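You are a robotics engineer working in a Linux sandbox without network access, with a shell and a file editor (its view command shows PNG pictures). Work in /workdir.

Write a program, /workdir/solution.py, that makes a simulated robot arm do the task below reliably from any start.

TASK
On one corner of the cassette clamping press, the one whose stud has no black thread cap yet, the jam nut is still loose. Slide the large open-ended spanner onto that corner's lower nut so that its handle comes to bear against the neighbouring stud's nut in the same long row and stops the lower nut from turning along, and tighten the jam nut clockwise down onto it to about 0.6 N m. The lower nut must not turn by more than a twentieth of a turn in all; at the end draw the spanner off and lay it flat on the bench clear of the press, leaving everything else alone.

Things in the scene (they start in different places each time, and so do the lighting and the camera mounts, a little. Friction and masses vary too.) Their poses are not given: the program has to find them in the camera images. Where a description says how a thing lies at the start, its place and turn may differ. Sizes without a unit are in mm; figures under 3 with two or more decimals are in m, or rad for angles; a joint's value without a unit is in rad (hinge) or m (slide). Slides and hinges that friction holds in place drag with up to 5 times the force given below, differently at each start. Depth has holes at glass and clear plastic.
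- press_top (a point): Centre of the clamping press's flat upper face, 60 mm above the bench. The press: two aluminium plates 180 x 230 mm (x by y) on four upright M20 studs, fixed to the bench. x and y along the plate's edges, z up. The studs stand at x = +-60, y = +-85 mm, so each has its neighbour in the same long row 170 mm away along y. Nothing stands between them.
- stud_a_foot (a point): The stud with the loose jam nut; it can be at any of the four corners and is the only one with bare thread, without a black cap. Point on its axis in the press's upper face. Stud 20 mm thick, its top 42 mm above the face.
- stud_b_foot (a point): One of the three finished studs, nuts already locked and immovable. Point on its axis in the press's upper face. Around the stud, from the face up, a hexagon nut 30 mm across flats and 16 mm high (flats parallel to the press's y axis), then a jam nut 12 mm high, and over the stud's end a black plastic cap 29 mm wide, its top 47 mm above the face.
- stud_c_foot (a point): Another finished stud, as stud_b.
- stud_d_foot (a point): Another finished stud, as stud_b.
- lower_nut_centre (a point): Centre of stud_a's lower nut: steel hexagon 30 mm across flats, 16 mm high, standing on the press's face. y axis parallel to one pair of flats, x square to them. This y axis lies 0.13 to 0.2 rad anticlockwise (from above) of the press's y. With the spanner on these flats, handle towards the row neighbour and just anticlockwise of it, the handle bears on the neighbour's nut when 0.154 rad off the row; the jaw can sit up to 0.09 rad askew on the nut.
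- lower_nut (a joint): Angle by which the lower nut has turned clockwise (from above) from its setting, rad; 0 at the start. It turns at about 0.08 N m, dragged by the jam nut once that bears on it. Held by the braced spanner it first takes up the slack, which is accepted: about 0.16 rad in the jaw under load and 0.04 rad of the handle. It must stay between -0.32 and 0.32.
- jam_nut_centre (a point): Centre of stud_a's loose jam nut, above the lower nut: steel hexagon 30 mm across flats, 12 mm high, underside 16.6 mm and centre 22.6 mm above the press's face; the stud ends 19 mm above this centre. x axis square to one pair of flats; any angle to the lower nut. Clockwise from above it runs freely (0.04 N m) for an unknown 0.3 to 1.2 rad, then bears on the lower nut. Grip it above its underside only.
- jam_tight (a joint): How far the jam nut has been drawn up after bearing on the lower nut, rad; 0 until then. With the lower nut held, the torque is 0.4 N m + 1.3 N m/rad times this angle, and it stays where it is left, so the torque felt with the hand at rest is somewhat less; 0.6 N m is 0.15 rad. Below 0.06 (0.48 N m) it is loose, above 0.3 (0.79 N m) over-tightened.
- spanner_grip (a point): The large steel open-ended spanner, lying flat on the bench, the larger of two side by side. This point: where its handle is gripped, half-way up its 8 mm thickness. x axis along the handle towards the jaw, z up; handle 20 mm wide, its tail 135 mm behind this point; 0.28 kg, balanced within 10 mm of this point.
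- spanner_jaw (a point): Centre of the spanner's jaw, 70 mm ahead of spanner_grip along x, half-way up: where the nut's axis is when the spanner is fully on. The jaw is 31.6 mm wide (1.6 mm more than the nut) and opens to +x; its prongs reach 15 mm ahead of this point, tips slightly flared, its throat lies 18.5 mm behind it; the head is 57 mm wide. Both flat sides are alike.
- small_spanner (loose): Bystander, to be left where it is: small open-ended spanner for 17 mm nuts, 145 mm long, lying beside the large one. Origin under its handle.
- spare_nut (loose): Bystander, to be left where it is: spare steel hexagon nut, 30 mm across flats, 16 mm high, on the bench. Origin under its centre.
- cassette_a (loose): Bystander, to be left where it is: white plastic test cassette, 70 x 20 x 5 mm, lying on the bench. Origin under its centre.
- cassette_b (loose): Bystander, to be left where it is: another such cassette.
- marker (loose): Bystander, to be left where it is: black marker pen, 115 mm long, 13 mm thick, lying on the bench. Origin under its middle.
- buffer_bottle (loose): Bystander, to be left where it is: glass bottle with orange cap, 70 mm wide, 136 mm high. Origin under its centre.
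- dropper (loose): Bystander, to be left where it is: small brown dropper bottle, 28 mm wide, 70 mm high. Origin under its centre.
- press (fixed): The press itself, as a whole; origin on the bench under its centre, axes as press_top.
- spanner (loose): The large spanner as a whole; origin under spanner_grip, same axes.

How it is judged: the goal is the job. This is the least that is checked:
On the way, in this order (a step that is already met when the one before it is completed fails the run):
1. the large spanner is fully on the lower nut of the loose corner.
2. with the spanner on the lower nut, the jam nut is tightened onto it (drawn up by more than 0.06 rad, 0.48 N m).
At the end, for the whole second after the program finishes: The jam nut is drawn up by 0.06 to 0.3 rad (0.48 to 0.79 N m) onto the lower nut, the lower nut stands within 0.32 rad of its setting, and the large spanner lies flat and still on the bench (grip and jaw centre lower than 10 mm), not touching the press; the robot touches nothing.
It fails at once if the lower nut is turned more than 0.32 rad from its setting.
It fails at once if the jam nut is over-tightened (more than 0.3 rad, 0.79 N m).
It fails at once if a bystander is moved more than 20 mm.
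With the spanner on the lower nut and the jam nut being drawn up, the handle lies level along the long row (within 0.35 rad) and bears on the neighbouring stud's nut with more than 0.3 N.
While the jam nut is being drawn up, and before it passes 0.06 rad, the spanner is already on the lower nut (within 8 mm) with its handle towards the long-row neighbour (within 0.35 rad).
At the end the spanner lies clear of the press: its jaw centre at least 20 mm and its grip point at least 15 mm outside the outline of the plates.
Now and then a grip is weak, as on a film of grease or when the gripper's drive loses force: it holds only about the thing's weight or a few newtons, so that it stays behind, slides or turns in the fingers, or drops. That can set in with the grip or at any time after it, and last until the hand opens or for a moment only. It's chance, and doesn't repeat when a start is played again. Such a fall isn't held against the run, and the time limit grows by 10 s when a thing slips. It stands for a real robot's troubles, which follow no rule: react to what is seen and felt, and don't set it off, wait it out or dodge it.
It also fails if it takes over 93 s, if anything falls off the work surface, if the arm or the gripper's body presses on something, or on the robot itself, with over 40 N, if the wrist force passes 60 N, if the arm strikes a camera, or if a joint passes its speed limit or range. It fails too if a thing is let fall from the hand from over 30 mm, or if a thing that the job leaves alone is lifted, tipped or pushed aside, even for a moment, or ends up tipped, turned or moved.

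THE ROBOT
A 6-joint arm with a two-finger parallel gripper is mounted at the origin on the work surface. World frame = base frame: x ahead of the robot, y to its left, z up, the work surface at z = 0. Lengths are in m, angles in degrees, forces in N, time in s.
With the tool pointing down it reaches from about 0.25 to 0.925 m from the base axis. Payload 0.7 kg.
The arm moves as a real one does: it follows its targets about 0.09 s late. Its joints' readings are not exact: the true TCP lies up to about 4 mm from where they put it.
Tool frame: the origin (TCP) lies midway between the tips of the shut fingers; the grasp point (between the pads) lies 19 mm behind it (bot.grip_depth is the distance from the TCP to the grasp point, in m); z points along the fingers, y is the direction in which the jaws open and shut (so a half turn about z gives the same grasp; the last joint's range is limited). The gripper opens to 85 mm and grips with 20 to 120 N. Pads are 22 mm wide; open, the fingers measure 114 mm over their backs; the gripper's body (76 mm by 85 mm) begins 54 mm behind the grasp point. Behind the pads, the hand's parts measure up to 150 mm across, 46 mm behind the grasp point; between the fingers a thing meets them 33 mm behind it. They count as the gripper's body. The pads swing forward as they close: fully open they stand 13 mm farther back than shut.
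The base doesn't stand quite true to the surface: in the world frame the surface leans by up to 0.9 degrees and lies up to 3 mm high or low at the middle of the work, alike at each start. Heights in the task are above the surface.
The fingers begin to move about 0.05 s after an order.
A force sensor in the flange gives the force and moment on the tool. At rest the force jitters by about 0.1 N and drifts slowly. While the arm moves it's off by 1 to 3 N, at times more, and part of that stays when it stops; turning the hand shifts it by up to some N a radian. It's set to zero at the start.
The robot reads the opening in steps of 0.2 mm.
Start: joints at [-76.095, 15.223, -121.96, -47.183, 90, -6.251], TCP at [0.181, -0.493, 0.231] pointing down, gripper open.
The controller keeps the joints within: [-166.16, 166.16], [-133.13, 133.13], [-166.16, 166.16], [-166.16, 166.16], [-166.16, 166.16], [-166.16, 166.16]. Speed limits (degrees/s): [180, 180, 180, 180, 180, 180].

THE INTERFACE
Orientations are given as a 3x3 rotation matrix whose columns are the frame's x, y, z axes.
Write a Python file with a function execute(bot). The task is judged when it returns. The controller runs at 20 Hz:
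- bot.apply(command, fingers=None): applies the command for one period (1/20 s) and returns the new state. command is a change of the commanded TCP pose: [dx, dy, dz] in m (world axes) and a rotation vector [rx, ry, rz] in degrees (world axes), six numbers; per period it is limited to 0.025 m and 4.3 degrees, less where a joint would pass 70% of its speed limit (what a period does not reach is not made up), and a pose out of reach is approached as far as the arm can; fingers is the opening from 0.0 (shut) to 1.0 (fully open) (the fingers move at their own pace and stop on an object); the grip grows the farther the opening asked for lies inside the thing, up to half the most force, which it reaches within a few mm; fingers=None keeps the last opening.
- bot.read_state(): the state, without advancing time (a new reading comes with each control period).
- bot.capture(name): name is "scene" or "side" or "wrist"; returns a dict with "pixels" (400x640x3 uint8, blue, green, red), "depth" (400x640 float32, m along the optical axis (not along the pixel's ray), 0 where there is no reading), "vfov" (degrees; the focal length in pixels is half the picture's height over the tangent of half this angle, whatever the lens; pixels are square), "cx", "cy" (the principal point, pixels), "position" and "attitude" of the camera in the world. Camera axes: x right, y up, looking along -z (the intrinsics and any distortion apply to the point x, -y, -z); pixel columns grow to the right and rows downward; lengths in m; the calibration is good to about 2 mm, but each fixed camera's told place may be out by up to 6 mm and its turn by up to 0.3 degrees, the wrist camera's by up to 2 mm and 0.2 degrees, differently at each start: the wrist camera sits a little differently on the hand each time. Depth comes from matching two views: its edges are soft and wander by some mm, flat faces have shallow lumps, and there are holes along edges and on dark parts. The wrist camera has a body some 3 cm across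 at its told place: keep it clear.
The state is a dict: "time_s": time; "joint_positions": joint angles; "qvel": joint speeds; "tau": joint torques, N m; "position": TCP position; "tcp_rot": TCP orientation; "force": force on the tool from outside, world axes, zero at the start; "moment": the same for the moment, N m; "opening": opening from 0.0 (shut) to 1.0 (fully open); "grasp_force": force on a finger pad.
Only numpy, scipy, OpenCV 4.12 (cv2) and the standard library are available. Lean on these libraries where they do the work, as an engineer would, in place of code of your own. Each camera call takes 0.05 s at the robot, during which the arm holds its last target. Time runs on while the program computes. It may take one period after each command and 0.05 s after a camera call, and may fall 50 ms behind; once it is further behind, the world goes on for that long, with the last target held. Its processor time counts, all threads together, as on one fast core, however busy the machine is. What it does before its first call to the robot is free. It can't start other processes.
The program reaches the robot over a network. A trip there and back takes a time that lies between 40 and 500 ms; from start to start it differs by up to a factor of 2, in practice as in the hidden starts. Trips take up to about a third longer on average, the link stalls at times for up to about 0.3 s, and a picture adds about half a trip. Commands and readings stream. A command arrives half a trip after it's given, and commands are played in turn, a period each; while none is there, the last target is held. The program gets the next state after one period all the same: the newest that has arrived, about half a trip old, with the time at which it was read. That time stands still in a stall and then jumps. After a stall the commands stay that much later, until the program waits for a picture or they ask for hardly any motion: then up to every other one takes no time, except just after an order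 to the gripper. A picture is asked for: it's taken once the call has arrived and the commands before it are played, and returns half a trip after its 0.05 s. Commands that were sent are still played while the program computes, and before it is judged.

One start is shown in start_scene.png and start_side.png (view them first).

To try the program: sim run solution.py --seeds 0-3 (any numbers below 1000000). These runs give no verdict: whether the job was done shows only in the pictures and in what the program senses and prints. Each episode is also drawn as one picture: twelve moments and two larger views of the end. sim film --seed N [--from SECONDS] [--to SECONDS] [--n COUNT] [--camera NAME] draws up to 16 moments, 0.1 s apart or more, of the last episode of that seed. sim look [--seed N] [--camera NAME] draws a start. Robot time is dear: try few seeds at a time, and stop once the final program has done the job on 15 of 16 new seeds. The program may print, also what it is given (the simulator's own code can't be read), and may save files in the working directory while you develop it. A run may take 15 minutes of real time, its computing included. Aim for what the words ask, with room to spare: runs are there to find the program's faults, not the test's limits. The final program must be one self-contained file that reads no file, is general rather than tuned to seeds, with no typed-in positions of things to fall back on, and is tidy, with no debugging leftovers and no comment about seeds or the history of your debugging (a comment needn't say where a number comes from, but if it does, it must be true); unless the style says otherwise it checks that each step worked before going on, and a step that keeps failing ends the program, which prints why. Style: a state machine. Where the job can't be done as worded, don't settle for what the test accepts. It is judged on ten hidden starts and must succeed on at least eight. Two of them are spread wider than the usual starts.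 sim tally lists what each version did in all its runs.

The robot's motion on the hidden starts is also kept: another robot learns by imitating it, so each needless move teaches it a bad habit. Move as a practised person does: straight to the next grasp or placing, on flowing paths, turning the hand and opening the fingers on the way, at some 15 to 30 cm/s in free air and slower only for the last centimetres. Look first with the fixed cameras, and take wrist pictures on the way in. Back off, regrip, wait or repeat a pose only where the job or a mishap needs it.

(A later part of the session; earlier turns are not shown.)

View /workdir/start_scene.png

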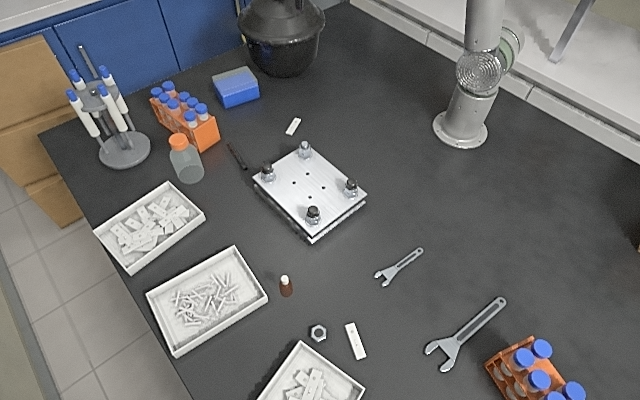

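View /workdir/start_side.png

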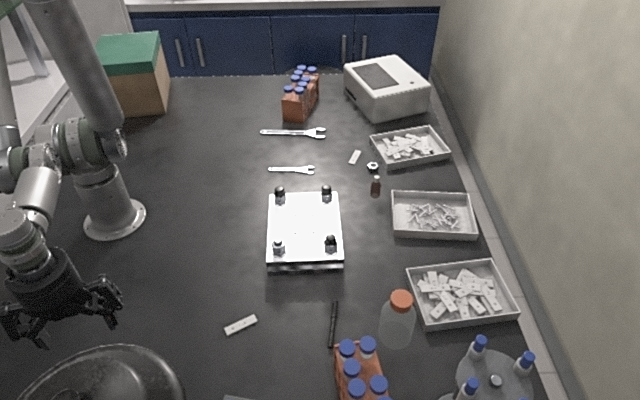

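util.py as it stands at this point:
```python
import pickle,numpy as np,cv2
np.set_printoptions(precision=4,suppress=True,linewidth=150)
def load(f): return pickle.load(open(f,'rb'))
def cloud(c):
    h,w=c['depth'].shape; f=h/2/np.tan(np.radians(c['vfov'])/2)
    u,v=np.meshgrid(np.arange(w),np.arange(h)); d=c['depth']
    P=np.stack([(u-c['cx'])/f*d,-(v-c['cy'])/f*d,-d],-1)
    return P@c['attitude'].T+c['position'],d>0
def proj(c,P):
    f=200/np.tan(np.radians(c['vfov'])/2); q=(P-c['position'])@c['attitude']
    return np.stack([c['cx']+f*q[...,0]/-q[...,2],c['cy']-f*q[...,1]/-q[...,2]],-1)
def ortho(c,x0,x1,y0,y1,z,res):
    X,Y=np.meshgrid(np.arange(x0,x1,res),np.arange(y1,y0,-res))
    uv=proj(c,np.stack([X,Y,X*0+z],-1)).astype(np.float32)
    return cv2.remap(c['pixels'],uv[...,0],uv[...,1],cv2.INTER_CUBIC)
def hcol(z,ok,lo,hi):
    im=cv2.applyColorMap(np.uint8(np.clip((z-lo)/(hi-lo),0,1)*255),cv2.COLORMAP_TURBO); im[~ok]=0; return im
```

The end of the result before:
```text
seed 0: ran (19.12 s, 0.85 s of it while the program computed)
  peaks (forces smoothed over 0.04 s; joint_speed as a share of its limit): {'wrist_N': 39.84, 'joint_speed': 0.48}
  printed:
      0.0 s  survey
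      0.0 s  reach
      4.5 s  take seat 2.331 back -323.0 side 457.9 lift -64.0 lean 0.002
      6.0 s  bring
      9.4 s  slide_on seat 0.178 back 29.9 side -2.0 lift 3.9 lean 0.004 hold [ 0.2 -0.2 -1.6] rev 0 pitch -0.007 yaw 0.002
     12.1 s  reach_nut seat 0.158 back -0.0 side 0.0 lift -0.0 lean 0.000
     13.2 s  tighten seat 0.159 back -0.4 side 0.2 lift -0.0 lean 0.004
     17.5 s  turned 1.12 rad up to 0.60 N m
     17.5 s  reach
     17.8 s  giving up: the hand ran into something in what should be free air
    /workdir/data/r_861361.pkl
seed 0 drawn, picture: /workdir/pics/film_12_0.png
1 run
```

```bash
cd /workdir; cat > show.py <<'E'
import sys
exec(open('part1.py').read()+open('part2.py').read()+open('part3.py').read())
from util import load
np.set_printoptions(precision=2,suppress=True,linewidth=170,floatmode='fixed',sign=' ')
d=load(sys.argv[1]); t0,t1=map(float,sys.argv[2:4]); st=int(sys.argv[4]) if len(sys.argv)>4 else 1
N={}
for k,t,_ in d['notes']: N.setdefault(k,[]).append(t)
z=None
for k,L in enumerate(d['log']):
    if t0<=L['time_s']<=t1:
        if k in N: print('---',N[k])
        w=np.r_[L['force'],L['moment']]
        if z is None: z=w
        m=coordinates(rigid(L['tcp_rot'],L['position']),L['q'][5])
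        if k%st==0: print('%.2f'%L['time_s'],m[:3]*1e3,'%.3f'%m[5],'e',(m-L['q'])[:3]*1e3,'%.3f'%(m-L['q'])[5],'F',(w-z)[:3],'M',(w-z)[3:],'%.1f %.0f'%(L['opening']*85,L['grasp_force']))
E
python3 show.py data/r_861361.pkl 5.2 6.6 2;python3 show.py data/r_861361.pkl 9.0 12.3 2; python3 show.py data/r_861361.pkl 13.6 18
```

View /workdir/pics/film_12_0.png

```text
5.21 [ 498.74  313.75   24.64] 0.707 e [-1.27 -0.80  8.68] -0.001 F [ 0.00  0.00  0.00] M [ 0.00  0.00  0.00] 38.1 0
5.31 [ 499.11  313.90   15.49] 0.708 e [-0.93 -0.72  4.98] -0.000 F [ 0.86  0.51 -0.82] M [-0.01 -0.05 -0.01] 38.1 0
5.41 [ 499.52  314.11   10.35] 0.708 e [-0.54 -0.55  3.07] -0.000 F [-0.42  1.59  0.33] M [ 0.00 -0.02 -0.00] 38.1 0
5.51 [ 499.93  314.33    7.69] 0.708 e [-0.15 -0.35  2.10] -0.000 F [-0.21  0.59  0.78] M [-0.01 -0.02 -0.01] 38.1 0
5.61 [ 500.07  314.40    6.25] 0.708 e [-0.00 -0.27  0.98] 0.000 F [-0.25  1.51  1.07] M [ 0.01 -0.00 -0.00] 38.1 0
5.71 [ 500.16  314.44    5.96] 0.708 e [ 0.08 -0.24  0.69] 0.000 F [ 0.04  0.75  0.75] M [-0.01 -0.03  0.00] 34.5 0
5.81 [ 500.28  314.37    6.01] 0.708 e [ 0.20 -0.31  0.75] 0.000 F [ 0.46  1.73  1.42] M [-0.31 -0.36 -0.00] 19.7 2
5.91 [ 500.66  314.60    6.32] 0.708 e [ 0.58 -0.08  1.06] 0.000 F [ 0.09  1.41  1.52] M [-0.02 -0.00 -0.01] 17.6 60
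--- ['bring']
6.01 [ 500.66  314.60    6.32] 0.708 e [ 0.58 -0.08  1.05] 0.000 F [-0.00  1.32  1.67] M [-0.01 -0.00  0.00] 17.6 60
6.11 [ 500.66  314.60    6.32] 0.708 e [ 0.58 -0.08 -0.45] 0.000 F [ 0.10  1.05  1.86] M [-0.02 -0.00  0.01] 17.6 60
6.21 [ 500.47  314.50    6.33] 0.708 e [ 0.32  0.16 -8.86] 0.002 F [ 0.70  1.06  0.40] M [ 0.04 -0.15 -0.01] 17.6 60
6.31 [ 499.36  313.95   11.60] 0.707 e [ -1.70   3.92 -19.86] 0.023 F [-1.75  0.27 -4.65] M [ 0.02  0.00 -0.00] 17.6 60
6.41 [ 500.50  312.82   28.69] 0.687 e [ -3.39  16.07 -19.78] 0.071 F [-0.86  2.63 -3.28] M [ 0.16 -0.01 -0.00] 17.6 60
6.51 [ 503.57  301.55   47.00] 0.622 e [ -5.00  26.79 -13.78] 0.118 F [-3.54  2.50 -2.93] M [ 0.18 -0.02  0.00] 17.6 60
9.00 [595.36 -94.66 104.08] -1.400 e [ 1.12 -5.45 15.96] -0.007 F [ 0.00  0.00  0.00] M [ 0.00  0.00  0.00] 17.6 60
9.10 [596.63 -94.19  89.94] -1.399 e [ 1.67 -4.75 12.69] -0.001 F [-0.01  0.85 -1.55] M [-0.01 -0.02  0.00] 17.6 60
9.20 [596.60 -93.87  78.33] -1.405 e [ 0.29 -3.51  7.10] 0.005 F [ 0.74 -0.03 -1.80] M [-0.02 -0.01  0.01] 17.6 60
9.30 [596.69 -93.32  71.38] -1.414 e [-1.09 -1.83  3.32] 0.008 F [ 0.80  0.57 -1.71] M [-0.02 -0.03 -0.00] 17.6 60
9.40 [596.55 -92.87  67.64] -1.423 e [-2.05 -0.76  1.20] 0.005 F [-0.02  0.61 -0.79] M [-0.03  0.00 -0.01] 17.6 60
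--- ['slide_on']
9.50 [596.40 -92.56  65.75] -1.429 e [-2.34 -0.33 -0.38] 0.001 F [ 0.46  0.89 -1.75] M [-0.01  0.01 -0.00] 17.6 60
9.60 [597.35 -92.49  65.92] -1.430 e [-1.45  0.12 -0.20] -0.000 F [ 1.02  0.28 -0.25] M [-0.03 -0.00 -0.01] 17.6 60
9.70 [598.23 -92.67  66.43] -1.430 e [-0.77  1.34  0.32] -0.000 F [ 0.56  0.16 -1.14] M [-0.05 -0.00 -0.02] 17.6 60
9.80 [599.18 -92.92  66.98] -1.429 e [-0.07  2.88  0.89] 0.000 F [ 0.65  0.75 -1.05] M [-0.04 -0.01  0.00] 17.6 60
9.90 [600.10 -93.17  67.12] -1.426 e [ 0.60  4.40  1.05] 0.004 F [ 0.15  1.52 -0.82] M [ 0.03 -0.01 -0.00] 17.6 60
10.00 [600.65 -94.89  67.14] -1.425 e [ 0.90  4.47  1.09] 0.004 F [ 0.36  1.19 -1.51] M [-0.02  0.01 -0.01] 17.6 60
10.10 [600.55 -97.60  66.88] -1.426 e [ 0.55  3.54  0.86] 0.003 F [ 1.25  1.71 -0.45] M [ 0.00 -0.01  0.01] 17.6 60
10.20 [ 600.50 -100.32   66.72] -1.428 e [ 0.25  2.61  0.71] 0.002 F [ 0.33  1.35 -1.86] M [-0.01  0.01 -0.00] 17.6 60
10.30 [ 600.57 -102.73   66.63] -1.429 e [ 0.07  1.98  0.65] 0.001 F [ 1.13  0.84 -0.77] M [-0.01 -0.02 -0.00] 17.6 60
10.40 [ 600.71 -104.85   66.57] -1.429 e [-0.04  1.64  0.61] 0.000 F [ 0.50  1.99 -1.08] M [ 0.01 -0.02  0.01] 17.6 60
10.50 [ 600.90 -106.79   66.52] -1.430 e [-0.11  1.48  0.58] -0.000 F [ 0.78  1.73 -0.83] M [ 0.01 -0.01  0.00] 17.6 60
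10.60 [ 601.12 -108.63   66.48] -1.430 e [-0.14  1.42  0.56] -0.000 F [ 1.26  1.26 -0.66] M [ 0.01 -0.01  0.02] 17.6 60
10.70 [ 601.35 -110.43   66.45] -1.430 e [-0.16  1.41  0.55] -0.000 F [ 1.57  1.32 -0.45] M [-0.00 -0.01  0.01] 17.6 60
10.80 [ 601.59 -112.21   66.42] -1.430 e [-0.16  1.41  0.55] -0.000 F [ 0.19  1.00 -0.94] M [-0.00 -0.01  0.02] 17.6 60
10.90 [ 601.84 -113.99   66.39] -1.430 e [-0.17  1.42  0.54] -0.000 F [ 1.11  1.53 -1.11] M [ 0.02  0.00  0.02] 17.6 60
11.00 [ 602.08 -115.76   66.37] -1.430 e [-0.17  1.42  0.54] -0.000 F [ 1.24  1.53 -2.19] M [ 0.01 -0.00  0.01] 17.6 60
11.10 [ 602.33 -117.54   66.34] -1.430 e [-0.18  1.42  0.53] -0.000 F [ 0.44  0.45 -1.75] M [-0.02  0.01 -0.00] 17.6 60
11.20 [ 602.58 -119.32   66.32] -1.430 e [-0.17  1.38  0.53] -0.000 F [ 0.04  1.80 -1.97] M [ 0.01  0.01  0.01] 17.6 60
11.30 [ 602.80 -121.03   66.29] -1.430 e [-0.10  0.74  0.51] -0.000 F [-0.21  0.95 -1.19] M [-0.01  0.04  0.01] 17.6 60
11.40 [ 602.94 -122.12   66.27] -1.430 e [ 0.02 -0.19  0.49] -0.000 F [ 0.14  1.21 -1.14] M [ 0.00  0.03  0.00] 17.6 60
11.50 [ 602.97 -122.34   66.26] -1.430 e [-0.03 -0.41  0.72] 0.001 F [ 0.31  1.64 -1.87] M [-0.01  0.02 -0.01] 17.6 60
11.60 [ 602.99 -122.34   65.99] -1.430 e [-0.33 -0.47  1.34] 0.005 F [ 0.08  1.53 -1.13] M [-0.01  0.02 -0.01] 17.6 60
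11.70 [ 603.01 -122.29   64.94] -1.434 e [-0.70 -0.49  1.42] 0.006 F [ 0.77  0.82 -1.04] M [-0.01 -0.03  0.01] 17.6 60
11.80 [ 602.94 -122.27   63.40] -1.440 e [-1.10 -0.52  0.82] 0.005 F [ 1.28  1.38 -1.07] M [-0.01 -0.02  0.00] 17.6 60
11.90 [ 603.41 -122.41   62.57] -1.445 e [-0.73 -0.68  0.27] 0.002 F [ 1.78  0.80 -1.20] M [-0.02 -0.04 -0.01] 17.6 60
12.00 [ 603.79 -122.53   62.47] -1.447 e [-0.35 -0.80  0.18] -0.000 F [ 1.40  0.92 -1.16] M [-0.03 -0.02 -0.02] 17.6 60
12.10 [ 604.37 -122.71   62.93] -1.447 e [ 0.23 -0.98  0.64] -0.001 F [ 0.92  0.73  1.89] M [ 0.03 -0.02 -0.02] 28.4 0
--- ['reach_nut']
12.20 [ 604.53 -122.76   63.02] -1.447 e [ 0.39 -1.02  0.37] -0.001 F [ 1.21  1.08  2.15] M [ 0.04 -0.01  0.00] 43.2 0
12.30 [ 604.53 -122.76   63.02] -1.447 e [ 0.39 -1.02 -5.00] -0.001 F [ 0.71  1.39  1.76] M [ 0.04 -0.02  0.01] 50.0 0
13.60 [ 610.67 -175.98  109.24] -0.875 e [-0.31  5.58  5.64] -0.054 F [ 0.00  0.00  0.00] M [ 0.00  0.00  0.00] 50.0 0
13.65 [ 611.08 -178.27  109.49] -0.850 e [-0.24  7.31  9.23] -0.071 F [-1.15 -0.04  0.43] M [-0.01  0.04 -0.01] 50.0 0
13.70 [ 611.45 -181.59  108.18] -0.815 e [-0.17  7.42 11.65] -0.073 F [-0.54 -0.62  0.83] M [-0.02  0.04 -0.00] 50.0 0
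13.75 [ 611.86 -185.46  105.52] -0.779 e [  0.04   5.66  12.72] -0.059 F [-0.70  0.04  1.67] M [-0.03  0.02  0.01] 50.0 0
13.80 [ 612.06 -188.96  101.93] -0.748 e [  0.15   3.02  12.72] -0.037 F [-1.45 -2.73  2.49] M [-0.05  0.02  0.01] 50.0 0
13.85 [ 612.08 -191.37   98.00] -0.728 e [  0.12   0.76  12.21] -0.019 F [-1.80 -0.80  2.27] M [-0.05  0.04  0.01] 50.0 0
13.90 [ 612.11 -192.61   94.14] -0.717 e [ 0.13 -0.52 11.40] -0.008 F [-2.60 -1.66  1.24] M [-0.05  0.08  0.01] 50.0 0
13.95 [ 612.48 -193.08   90.48] -0.712 e [ 0.48 -1.04 10.12] -0.003 F [-3.06 -1.03  1.86] M [-0.04  0.08  0.01] 50.0 0
14.00 [ 612.82 -193.22   87.00] -0.710 e [ 0.81 -1.20  8.18] -0.001 F [-0.74 -0.27  1.89] M [-0.04  0.02 -0.00] 50.0 0
14.05 [ 612.99 -193.29   83.98] -0.709 e [ 0.97 -1.28  5.92] -0.001 F [-1.61 -0.26  1.00] M [-0.04  0.05  0.01] 50.0 0
14.10 [ 613.05 -193.31   81.76] -0.709 e [ 1.03 -1.30  3.95] -0.001 F [-1.59 -0.74  2.05] M [-0.05  0.05  0.00] 50.0 0
14.15 [ 613.08 -193.32   80.44] -0.709 e [ 1.06 -1.32  2.66] -0.001 F [-1.36 -0.09  0.82] M [-0.03  0.05  0.01] 50.0 0
14.20 [ 613.13 -193.34   79.86] -0.709 e [ 1.11 -1.34  2.07] -0.001 F [-1.10 -1.02  1.13] M [-0.05  0.05 -0.00] 50.0 0
14.25 [ 613.19 -193.37   79.72] -0.709 e [ 1.18 -1.37  1.94] -0.001 F [-1.36 -1.05  1.38] M [-0.04  0.05 -0.01] 46.5 0
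14.30 [ 613.24 -193.39   79.72] -0.709 e [ 1.22 -1.39  1.94] -0.001 F [-1.28 -0.91  1.33] M [-0.05  0.05  0.01] 39.2 0
14.35 [ 613.41 -193.41   79.89] -0.709 e [ 1.39 -1.41  2.10] -0.001 F [-3.72 -0.03  9.09] M [ 0.14  0.58  0.01] 32.2 34
14.40 [ 613.54 -193.48   80.05] -0.709 e [ 1.52 -1.47  2.27] -0.001 F [-7.92  0.78 11.32] M [ 0.40  1.39  0.00] 31.0 62
14.45 [ 613.54 -193.47   80.03] -0.709 e [ 1.52 -1.46  2.24] -0.001 F [-8.24  0.92 11.84] M [ 0.37  1.38  0.00] 31.0 62
14.50 [ 613.54 -193.47   80.03] -0.709 e [ 1.52 -1.47  2.24] -0.001 F [-8.09  1.21 12.01] M [ 0.39  1.36  0.01] 31.0 62
14.55 [ 613.54 -193.47   80.03] -0.709 e [ 1.52 -1.47  2.25] -0.001 F [-8.24  0.97 11.96] M [ 0.39  1.37  0.01] 31.0 62
14.60 [ 613.54 -193.47   80.03] -0.709 e [ 1.52 -1.46  2.25] 0.005 F [-8.02  1.24 12.05] M [ 0.38  1.38  0.01] 31.0 62
14.65 [ 613.54 -193.47   80.03] -0.709 e [ 1.52 -1.46  2.24] 0.017 F [-8.19  0.86 11.78] M [ 0.38  1.37  0.01] 31.0 62
14.70 [ 613.54 -193.47   80.03] -0.716 e [ 1.52 -1.47  2.24] 0.029 F [-8.20  0.94 11.60] M [ 0.36  1.40  0.07] 31.0 62
14.75 [ 613.53 -193.48   80.03] -0.728 e [ 1.51 -1.48  2.24] 0.041 F [-8.62  0.46 11.64] M [ 0.31  1.45  0.06] 31.0 62
14.80 [ 613.52 -193.50   80.02] -0.746 e [ 1.50 -1.49  2.24] 0.053 F [-8.63  0.30 12.28] M [ 0.26  1.51  0.08] 31.0 62
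14.85 [ 613.51 -193.51   80.02] -0.770 e [ 1.49 -1.51  2.24] 0.059 F [-9.35  0.15 11.37] M [ 0.19  1.60  0.07] 31.0 62
14.90 [ 613.49 -193.53   80.02] -0.798 e [ 1.47 -1.53  2.23] 0.061 F [-10.00  -0.57  11.67] M [ 0.10  1.74  0.07] 31.0 62
14.95 [ 613.48 -193.55   80.01] -0.827 e [ 1.46 -1.55  2.23] 0.062 F [-10.46  -0.51  12.07] M [ 0.02  1.88  0.08] 31.0 62
15.00 [ 613.46 -193.57   80.01] -0.857 e [ 1.44 -1.57  2.22] 0.062 F [-11.06  -1.13  11.91] M [-0.07  2.02  0.08] 31.0 62
15.05 [ 613.44 -193.60   80.00] -0.887 e [ 1.42 -1.59  2.22] 0.062 F [-11.38  -2.10  13.86] M [-0.13  2.14  0.07] 31.0 62
15.10 [ 613.42 -193.63   79.99] -0.917 e [ 1.40 -1.63  2.21] 0.062 F [-11.51   0.17  13.70] M [-0.09  2.24  0.08] 31.0 62
15.15 [ 613.36 -193.64   79.97] -0.947 e [ 1.34 -1.64  2.19] 0.062 F [-11.70  -0.97  13.49] M [-0.17  2.14  0.07] 31.0 62
15.20 [ 613.33 -193.67   79.97] -0.977 e [ 1.31 -1.67  2.18] 0.062 F [-10.41  -1.97  14.54] M [-0.19  2.20  0.08] 31.0 62
15.25 [ 613.31 -193.71   79.96] -1.007 e [ 1.29 -1.70  2.18] 0.062 F [-10.73  -0.85  14.24] M [-0.17  2.33  0.06] 31.0 62
15.30 [ 613.28 -193.73   79.95] -1.037 e [ 1.26 -1.73  2.17] 0.062 F [-11.62  -1.68  14.29] M [-0.18  2.45  0.07] 31.0 62
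15.35 [ 613.26 -193.76   79.95] -1.067 e [ 1.24 -1.75  2.16] 0.062 F [-11.73  -1.79  13.96] M [-0.14  2.59  0.08] 31.0 62
15.40 [ 613.23 -193.79   79.94] -1.097 e [ 1.21 -1.78  2.15] 0.062 F [-12.27  -1.34  15.58] M [-0.13  2.71  0.08] 31.0 62
15.45 [ 613.17 -193.79   79.91] -1.127 e [ 1.15 -1.79  2.13] 0.062 F [-11.15  -0.54  16.81] M [-0.18  2.61  0.09] 31.0 62
15.50 [ 613.14 -193.82   79.91] -1.157 e [ 1.13 -1.81  2.12] 0.062 F [-12.07  -1.99  17.13] M [-0.18  2.76  0.09] 31.0 62
15.55 [ 613.12 -193.84   79.90] -1.187 e [ 1.10 -1.84  2.11] 0.062 F [-12.99  -2.46  16.12] M [-0.16  2.90  0.08] 31.0 62
15.60 [ 613.10 -193.87   79.89] -1.217 e [ 1.08 -1.86  2.11] 0.062 F [-12.69  -1.87  17.58] M [-0.12  3.04  0.08] 31.0 62
15.65 [ 613.04 -193.87   79.87] -1.247 e [ 1.02 -1.86  2.08] 0.062 F [-11.76  -2.49  17.47] M [-0.16  2.99  0.07] 31.0 63
15.70 [ 613.00 -193.89   79.86] -1.277 e [ 0.98 -1.88  2.07] 0.062 F [-12.96  -1.03  19.42] M [-0.14  3.09  0.08] 31.0 63
15.75 [ 612.98 -193.91   79.85] -1.307 e [ 0.96 -1.90  2.06] 0.062 F [-12.97  -1.77  18.82] M [-0.12  3.27  0.08] 31.0 63
15.80 [ 612.96 -193.92   79.84] -1.337 e [ 0.94 -1.92  2.05] 0.062 F [-14.51  -0.67  19.12] M [-0.07  3.44  0.09] 31.0 63
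15.85 [ 612.90 -193.93   79.82] -1.367 e [ 0.89 -1.92  2.03] 0.062 F [-14.82  -1.18  20.39] M [-0.09  3.48  0.08] 31.0 63
15.90 [ 612.86 -193.93   79.80] -1.397 e [ 0.85 -1.93  2.02] 0.062 F [-14.10  -1.12  20.57] M [-0.08  3.51  0.09] 31.0 63
15.95 [ 612.84 -193.95   79.79] -1.427 e [ 0.82 -1.94  2.01] 0.062 F [-15.11  -0.80  21.34] M [-0.04  3.69  0.09] 31.0 63
16.00 [ 612.82 -193.96   79.78] -1.457 e [ 0.80 -1.96  2.00] 0.062 F [-16.12  -1.20  22.62] M [-0.00  3.87  0.09] 31.0 63
16.05 [ 612.76 -193.95   79.76] -1.487 e [ 0.74 -1.95  1.98] 0.062 F [-15.85  -2.12  22.88] M [-0.03  3.83  0.10] 31.0 63
16.10 [ 612.73 -193.97   79.75] -1.516 e [ 0.71 -1.96  1.96] 0.063 F [-15.43  -1.53  23.33] M [-0.03  3.93  0.45] 31.0 63
16.15 [ 612.71 -193.98   79.74] -1.546 e [ 0.69 -1.97  1.95] 0.063 F [-16.21  -1.50  22.73] M [ 0.03  4.11  0.43] 31.0 63
16.20 [ 612.69 -193.99   79.73] -1.576 e [ 0.67 -1.98  1.94] 0.063 F [-17.60  -1.93  23.67] M [ 0.09  4.31  0.44] 31.0 63
16.25 [ 612.62 -193.97   79.70] -1.605 e [ 0.60 -1.96  1.92] 0.046 F [-16.78  -2.45  25.73] M [ 0.03  4.23  0.42] 31.0 63
16.30 [ 612.60 -193.97   79.69] -1.629 e [ 0.59 -1.97  1.91] 0.035 F [-17.49  -2.26  25.21] M [ 0.08  4.37  0.46] 31.0 63
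16.35 [ 612.59 -193.98   79.69] -1.646 e [ 0.57 -1.97  1.90] 0.030 F [-18.82  -1.99  26.36] M [ 0.12  4.50  0.47] 31.0 63
16.40 [ 612.58 -193.98   79.68] -1.660 e [ 0.56 -1.97  1.90] 0.029 F [-19.43  -1.88  26.02] M [ 0.16  4.58  0.50] 31.0 63
16.45 [ 612.57 -193.98   79.68] -1.673 e [ 0.55 -1.98  1.89] 0.028 F [-18.81  -1.40  26.11] M [ 0.21  4.63  0.50] 31.0 63
16.50 [ 612.56 -193.98   79.67] -1.685 e [ 0.54 -1.97  1.88] 0.028 F [-18.25  -0.84  26.41] M [ 0.21  4.68  0.52] 31.0 63
16.55 [ 612.52 -193.96   79.65] -1.698 e [ 0.50 -1.96  1.87] 0.028 F [-18.27  -0.85  27.31] M [ 0.16  4.55  0.54] 31.0 63
16.60 [ 612.51 -193.96   79.65] -1.710 e [ 0.49 -1.95  1.87] 0.028 F [-18.89  -1.39  27.75] M [ 0.18  4.66  0.54] 31.0 64
16.65 [ 612.50 -193.96   79.64] -1.723 e [ 0.48 -1.95  1.86] 0.028 F [-19.36  -1.03  27.72] M [ 0.20  4.76  0.55] 31.0 64
16.70 [ 612.49 -193.96   79.64] -1.735 e [ 0.47 -1.95  1.86] 0.028 F [-20.33  -0.79  27.77] M [ 0.22  4.87  0.57] 31.0 64
16.75 [ 612.49 -193.96   79.63] -1.748 e [ 0.47 -1.95  1.85] 0.028 F [-20.39  -0.87  28.11] M [ 0.24  4.95  0.58] 31.0 64
16.80 [ 612.48 -193.97   79.63] -1.760 e [ 0.46 -1.96  1.85] 0.028 F [-19.74  -1.05  28.04] M [ 0.30  5.00  0.60] 31.0 64
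16.85 [ 612.45 -193.96   79.62] -1.773 e [ 0.44 -1.95  1.84] 0.028 F [-19.96  -1.04  29.44] M [ 0.31  5.00  0.60] 31.0 64
16.90 [ 612.42 -193.95   79.61] -1.785 e [ 0.40 -1.94  1.82] 0.028 F [-18.41  -1.67  29.58] M [ 0.25  4.88  0.62] 31.0 64
16.95 [ 612.41 -193.94   79.60] -1.798 e [ 0.39 -1.94  1.82] 0.028 F [-20.01  -2.39  29.05] M [ 0.28  5.01  0.62] 31.0 64
17.00 [ 612.40 -193.94   79.60] -1.810 e [ 0.39 -1.93  1.81] 0.016 F [-20.28  -1.93  29.95] M [ 0.29  5.07  0.65] 31.0 64
17.05 [ 612.40 -193.94   79.59] -1.818 e [ 0.38 -1.94  1.81] 0.008 F [-20.39  -1.35  30.71] M [ 0.34  5.12  0.66] 31.0 64
17.10 [ 612.40 -193.94   79.59] -1.821 e [ 0.38 -1.93  1.81] 0.005 F [-20.34  -0.66  30.76] M [ 0.34  5.14  0.66] 31.0 64
17.15 [ 612.40 -193.94   79.59] -1.822 e [ 0.38 -1.93  1.81] 0.004 F [-21.16  -1.16  30.56] M [ 0.34  5.16  0.67] 31.0 64
17.20 [ 612.40 -193.94   79.59] -1.822 e [ 0.38 -1.93  1.81] 0.004 F [-20.70  -1.20  30.60] M [ 0.35  5.17  0.66] 31.0 64
17.25 [ 612.40 -193.94   79.59] -1.822 e [ 0.38 -1.93  1.81] 0.004 F [-21.36  -0.77  30.45] M [ 0.35  5.17  0.67] 31.0 64
17.30 [ 612.40 -193.94   79.59] -1.822 e [ 0.38 -1.93  1.81] 0.004 F [-21.00  -1.24  30.44] M [ 0.35  5.17  0.66] 31.0 64
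17.35 [ 612.17 -193.98   79.27] -1.824 e [ 0.15 -1.97  1.48] 0.002 F [-6.98 -8.13  7.81] M [-0.85  2.27  0.12] 34.5 5
17.40 [ 612.54 -193.28   79.18] -1.825 e [ 0.52 -1.27  1.40] 0.002 F [ 6.15 -4.73  1.19] M [-0.22 -0.22 -0.03] 41.8 0
17.45 [ 612.56 -193.25   79.19] -1.825 e [ 0.54 -1.24  1.41] 0.001 F [ 6.05 -4.24  1.18] M [-0.18 -0.20 -0.02] 48.9 0
17.50 [ 612.56 -193.22   79.19] -1.825 e [ 0.54 -1.22  1.41] 0.001 F [ 5.95 -4.09  0.85] M [-0.15 -0.20 -0.04] 50.0 0
--- ['turned 1.12 rad up to 0.60 N m', 'reach']
17.55 [ 612.56 -193.22   79.19] -1.825 e [ 0.54 -1.21  1.41] 0.001 F [ 6.36 -3.69  0.39] M [-0.14 -0.20 -0.03] 50.0 0
17.60 [ 612.56 -193.22   79.19] -1.826 e [ 0.54 -1.21  1.14] 0.000 F [ 6.03 -3.95  0.07] M [-0.13 -0.19 -0.03] 50.0 0
17.65 [ 612.56 -193.22   79.19] -1.826 e [ 0.27 -0.61  0.57] -0.000 F [ 5.92 -3.96 -0.17] M [-0.14 -0.18 -0.02] 46.5 0
17.70 [ 612.56 -193.22   79.19] -1.826 e [-0.01 -0.00 -0.01] -0.001 F [ 5.96 -3.74  0.12] M [-0.13 -0.18 -0.03] 39.5 0
17.75 [ 612.56 -193.22   79.19] -1.826 e [-0.00 -0.01 -0.00] -0.001 F [ 5.79 -3.69  0.18] M [-0.14 -0.18 -0.03] 38.1 0
```

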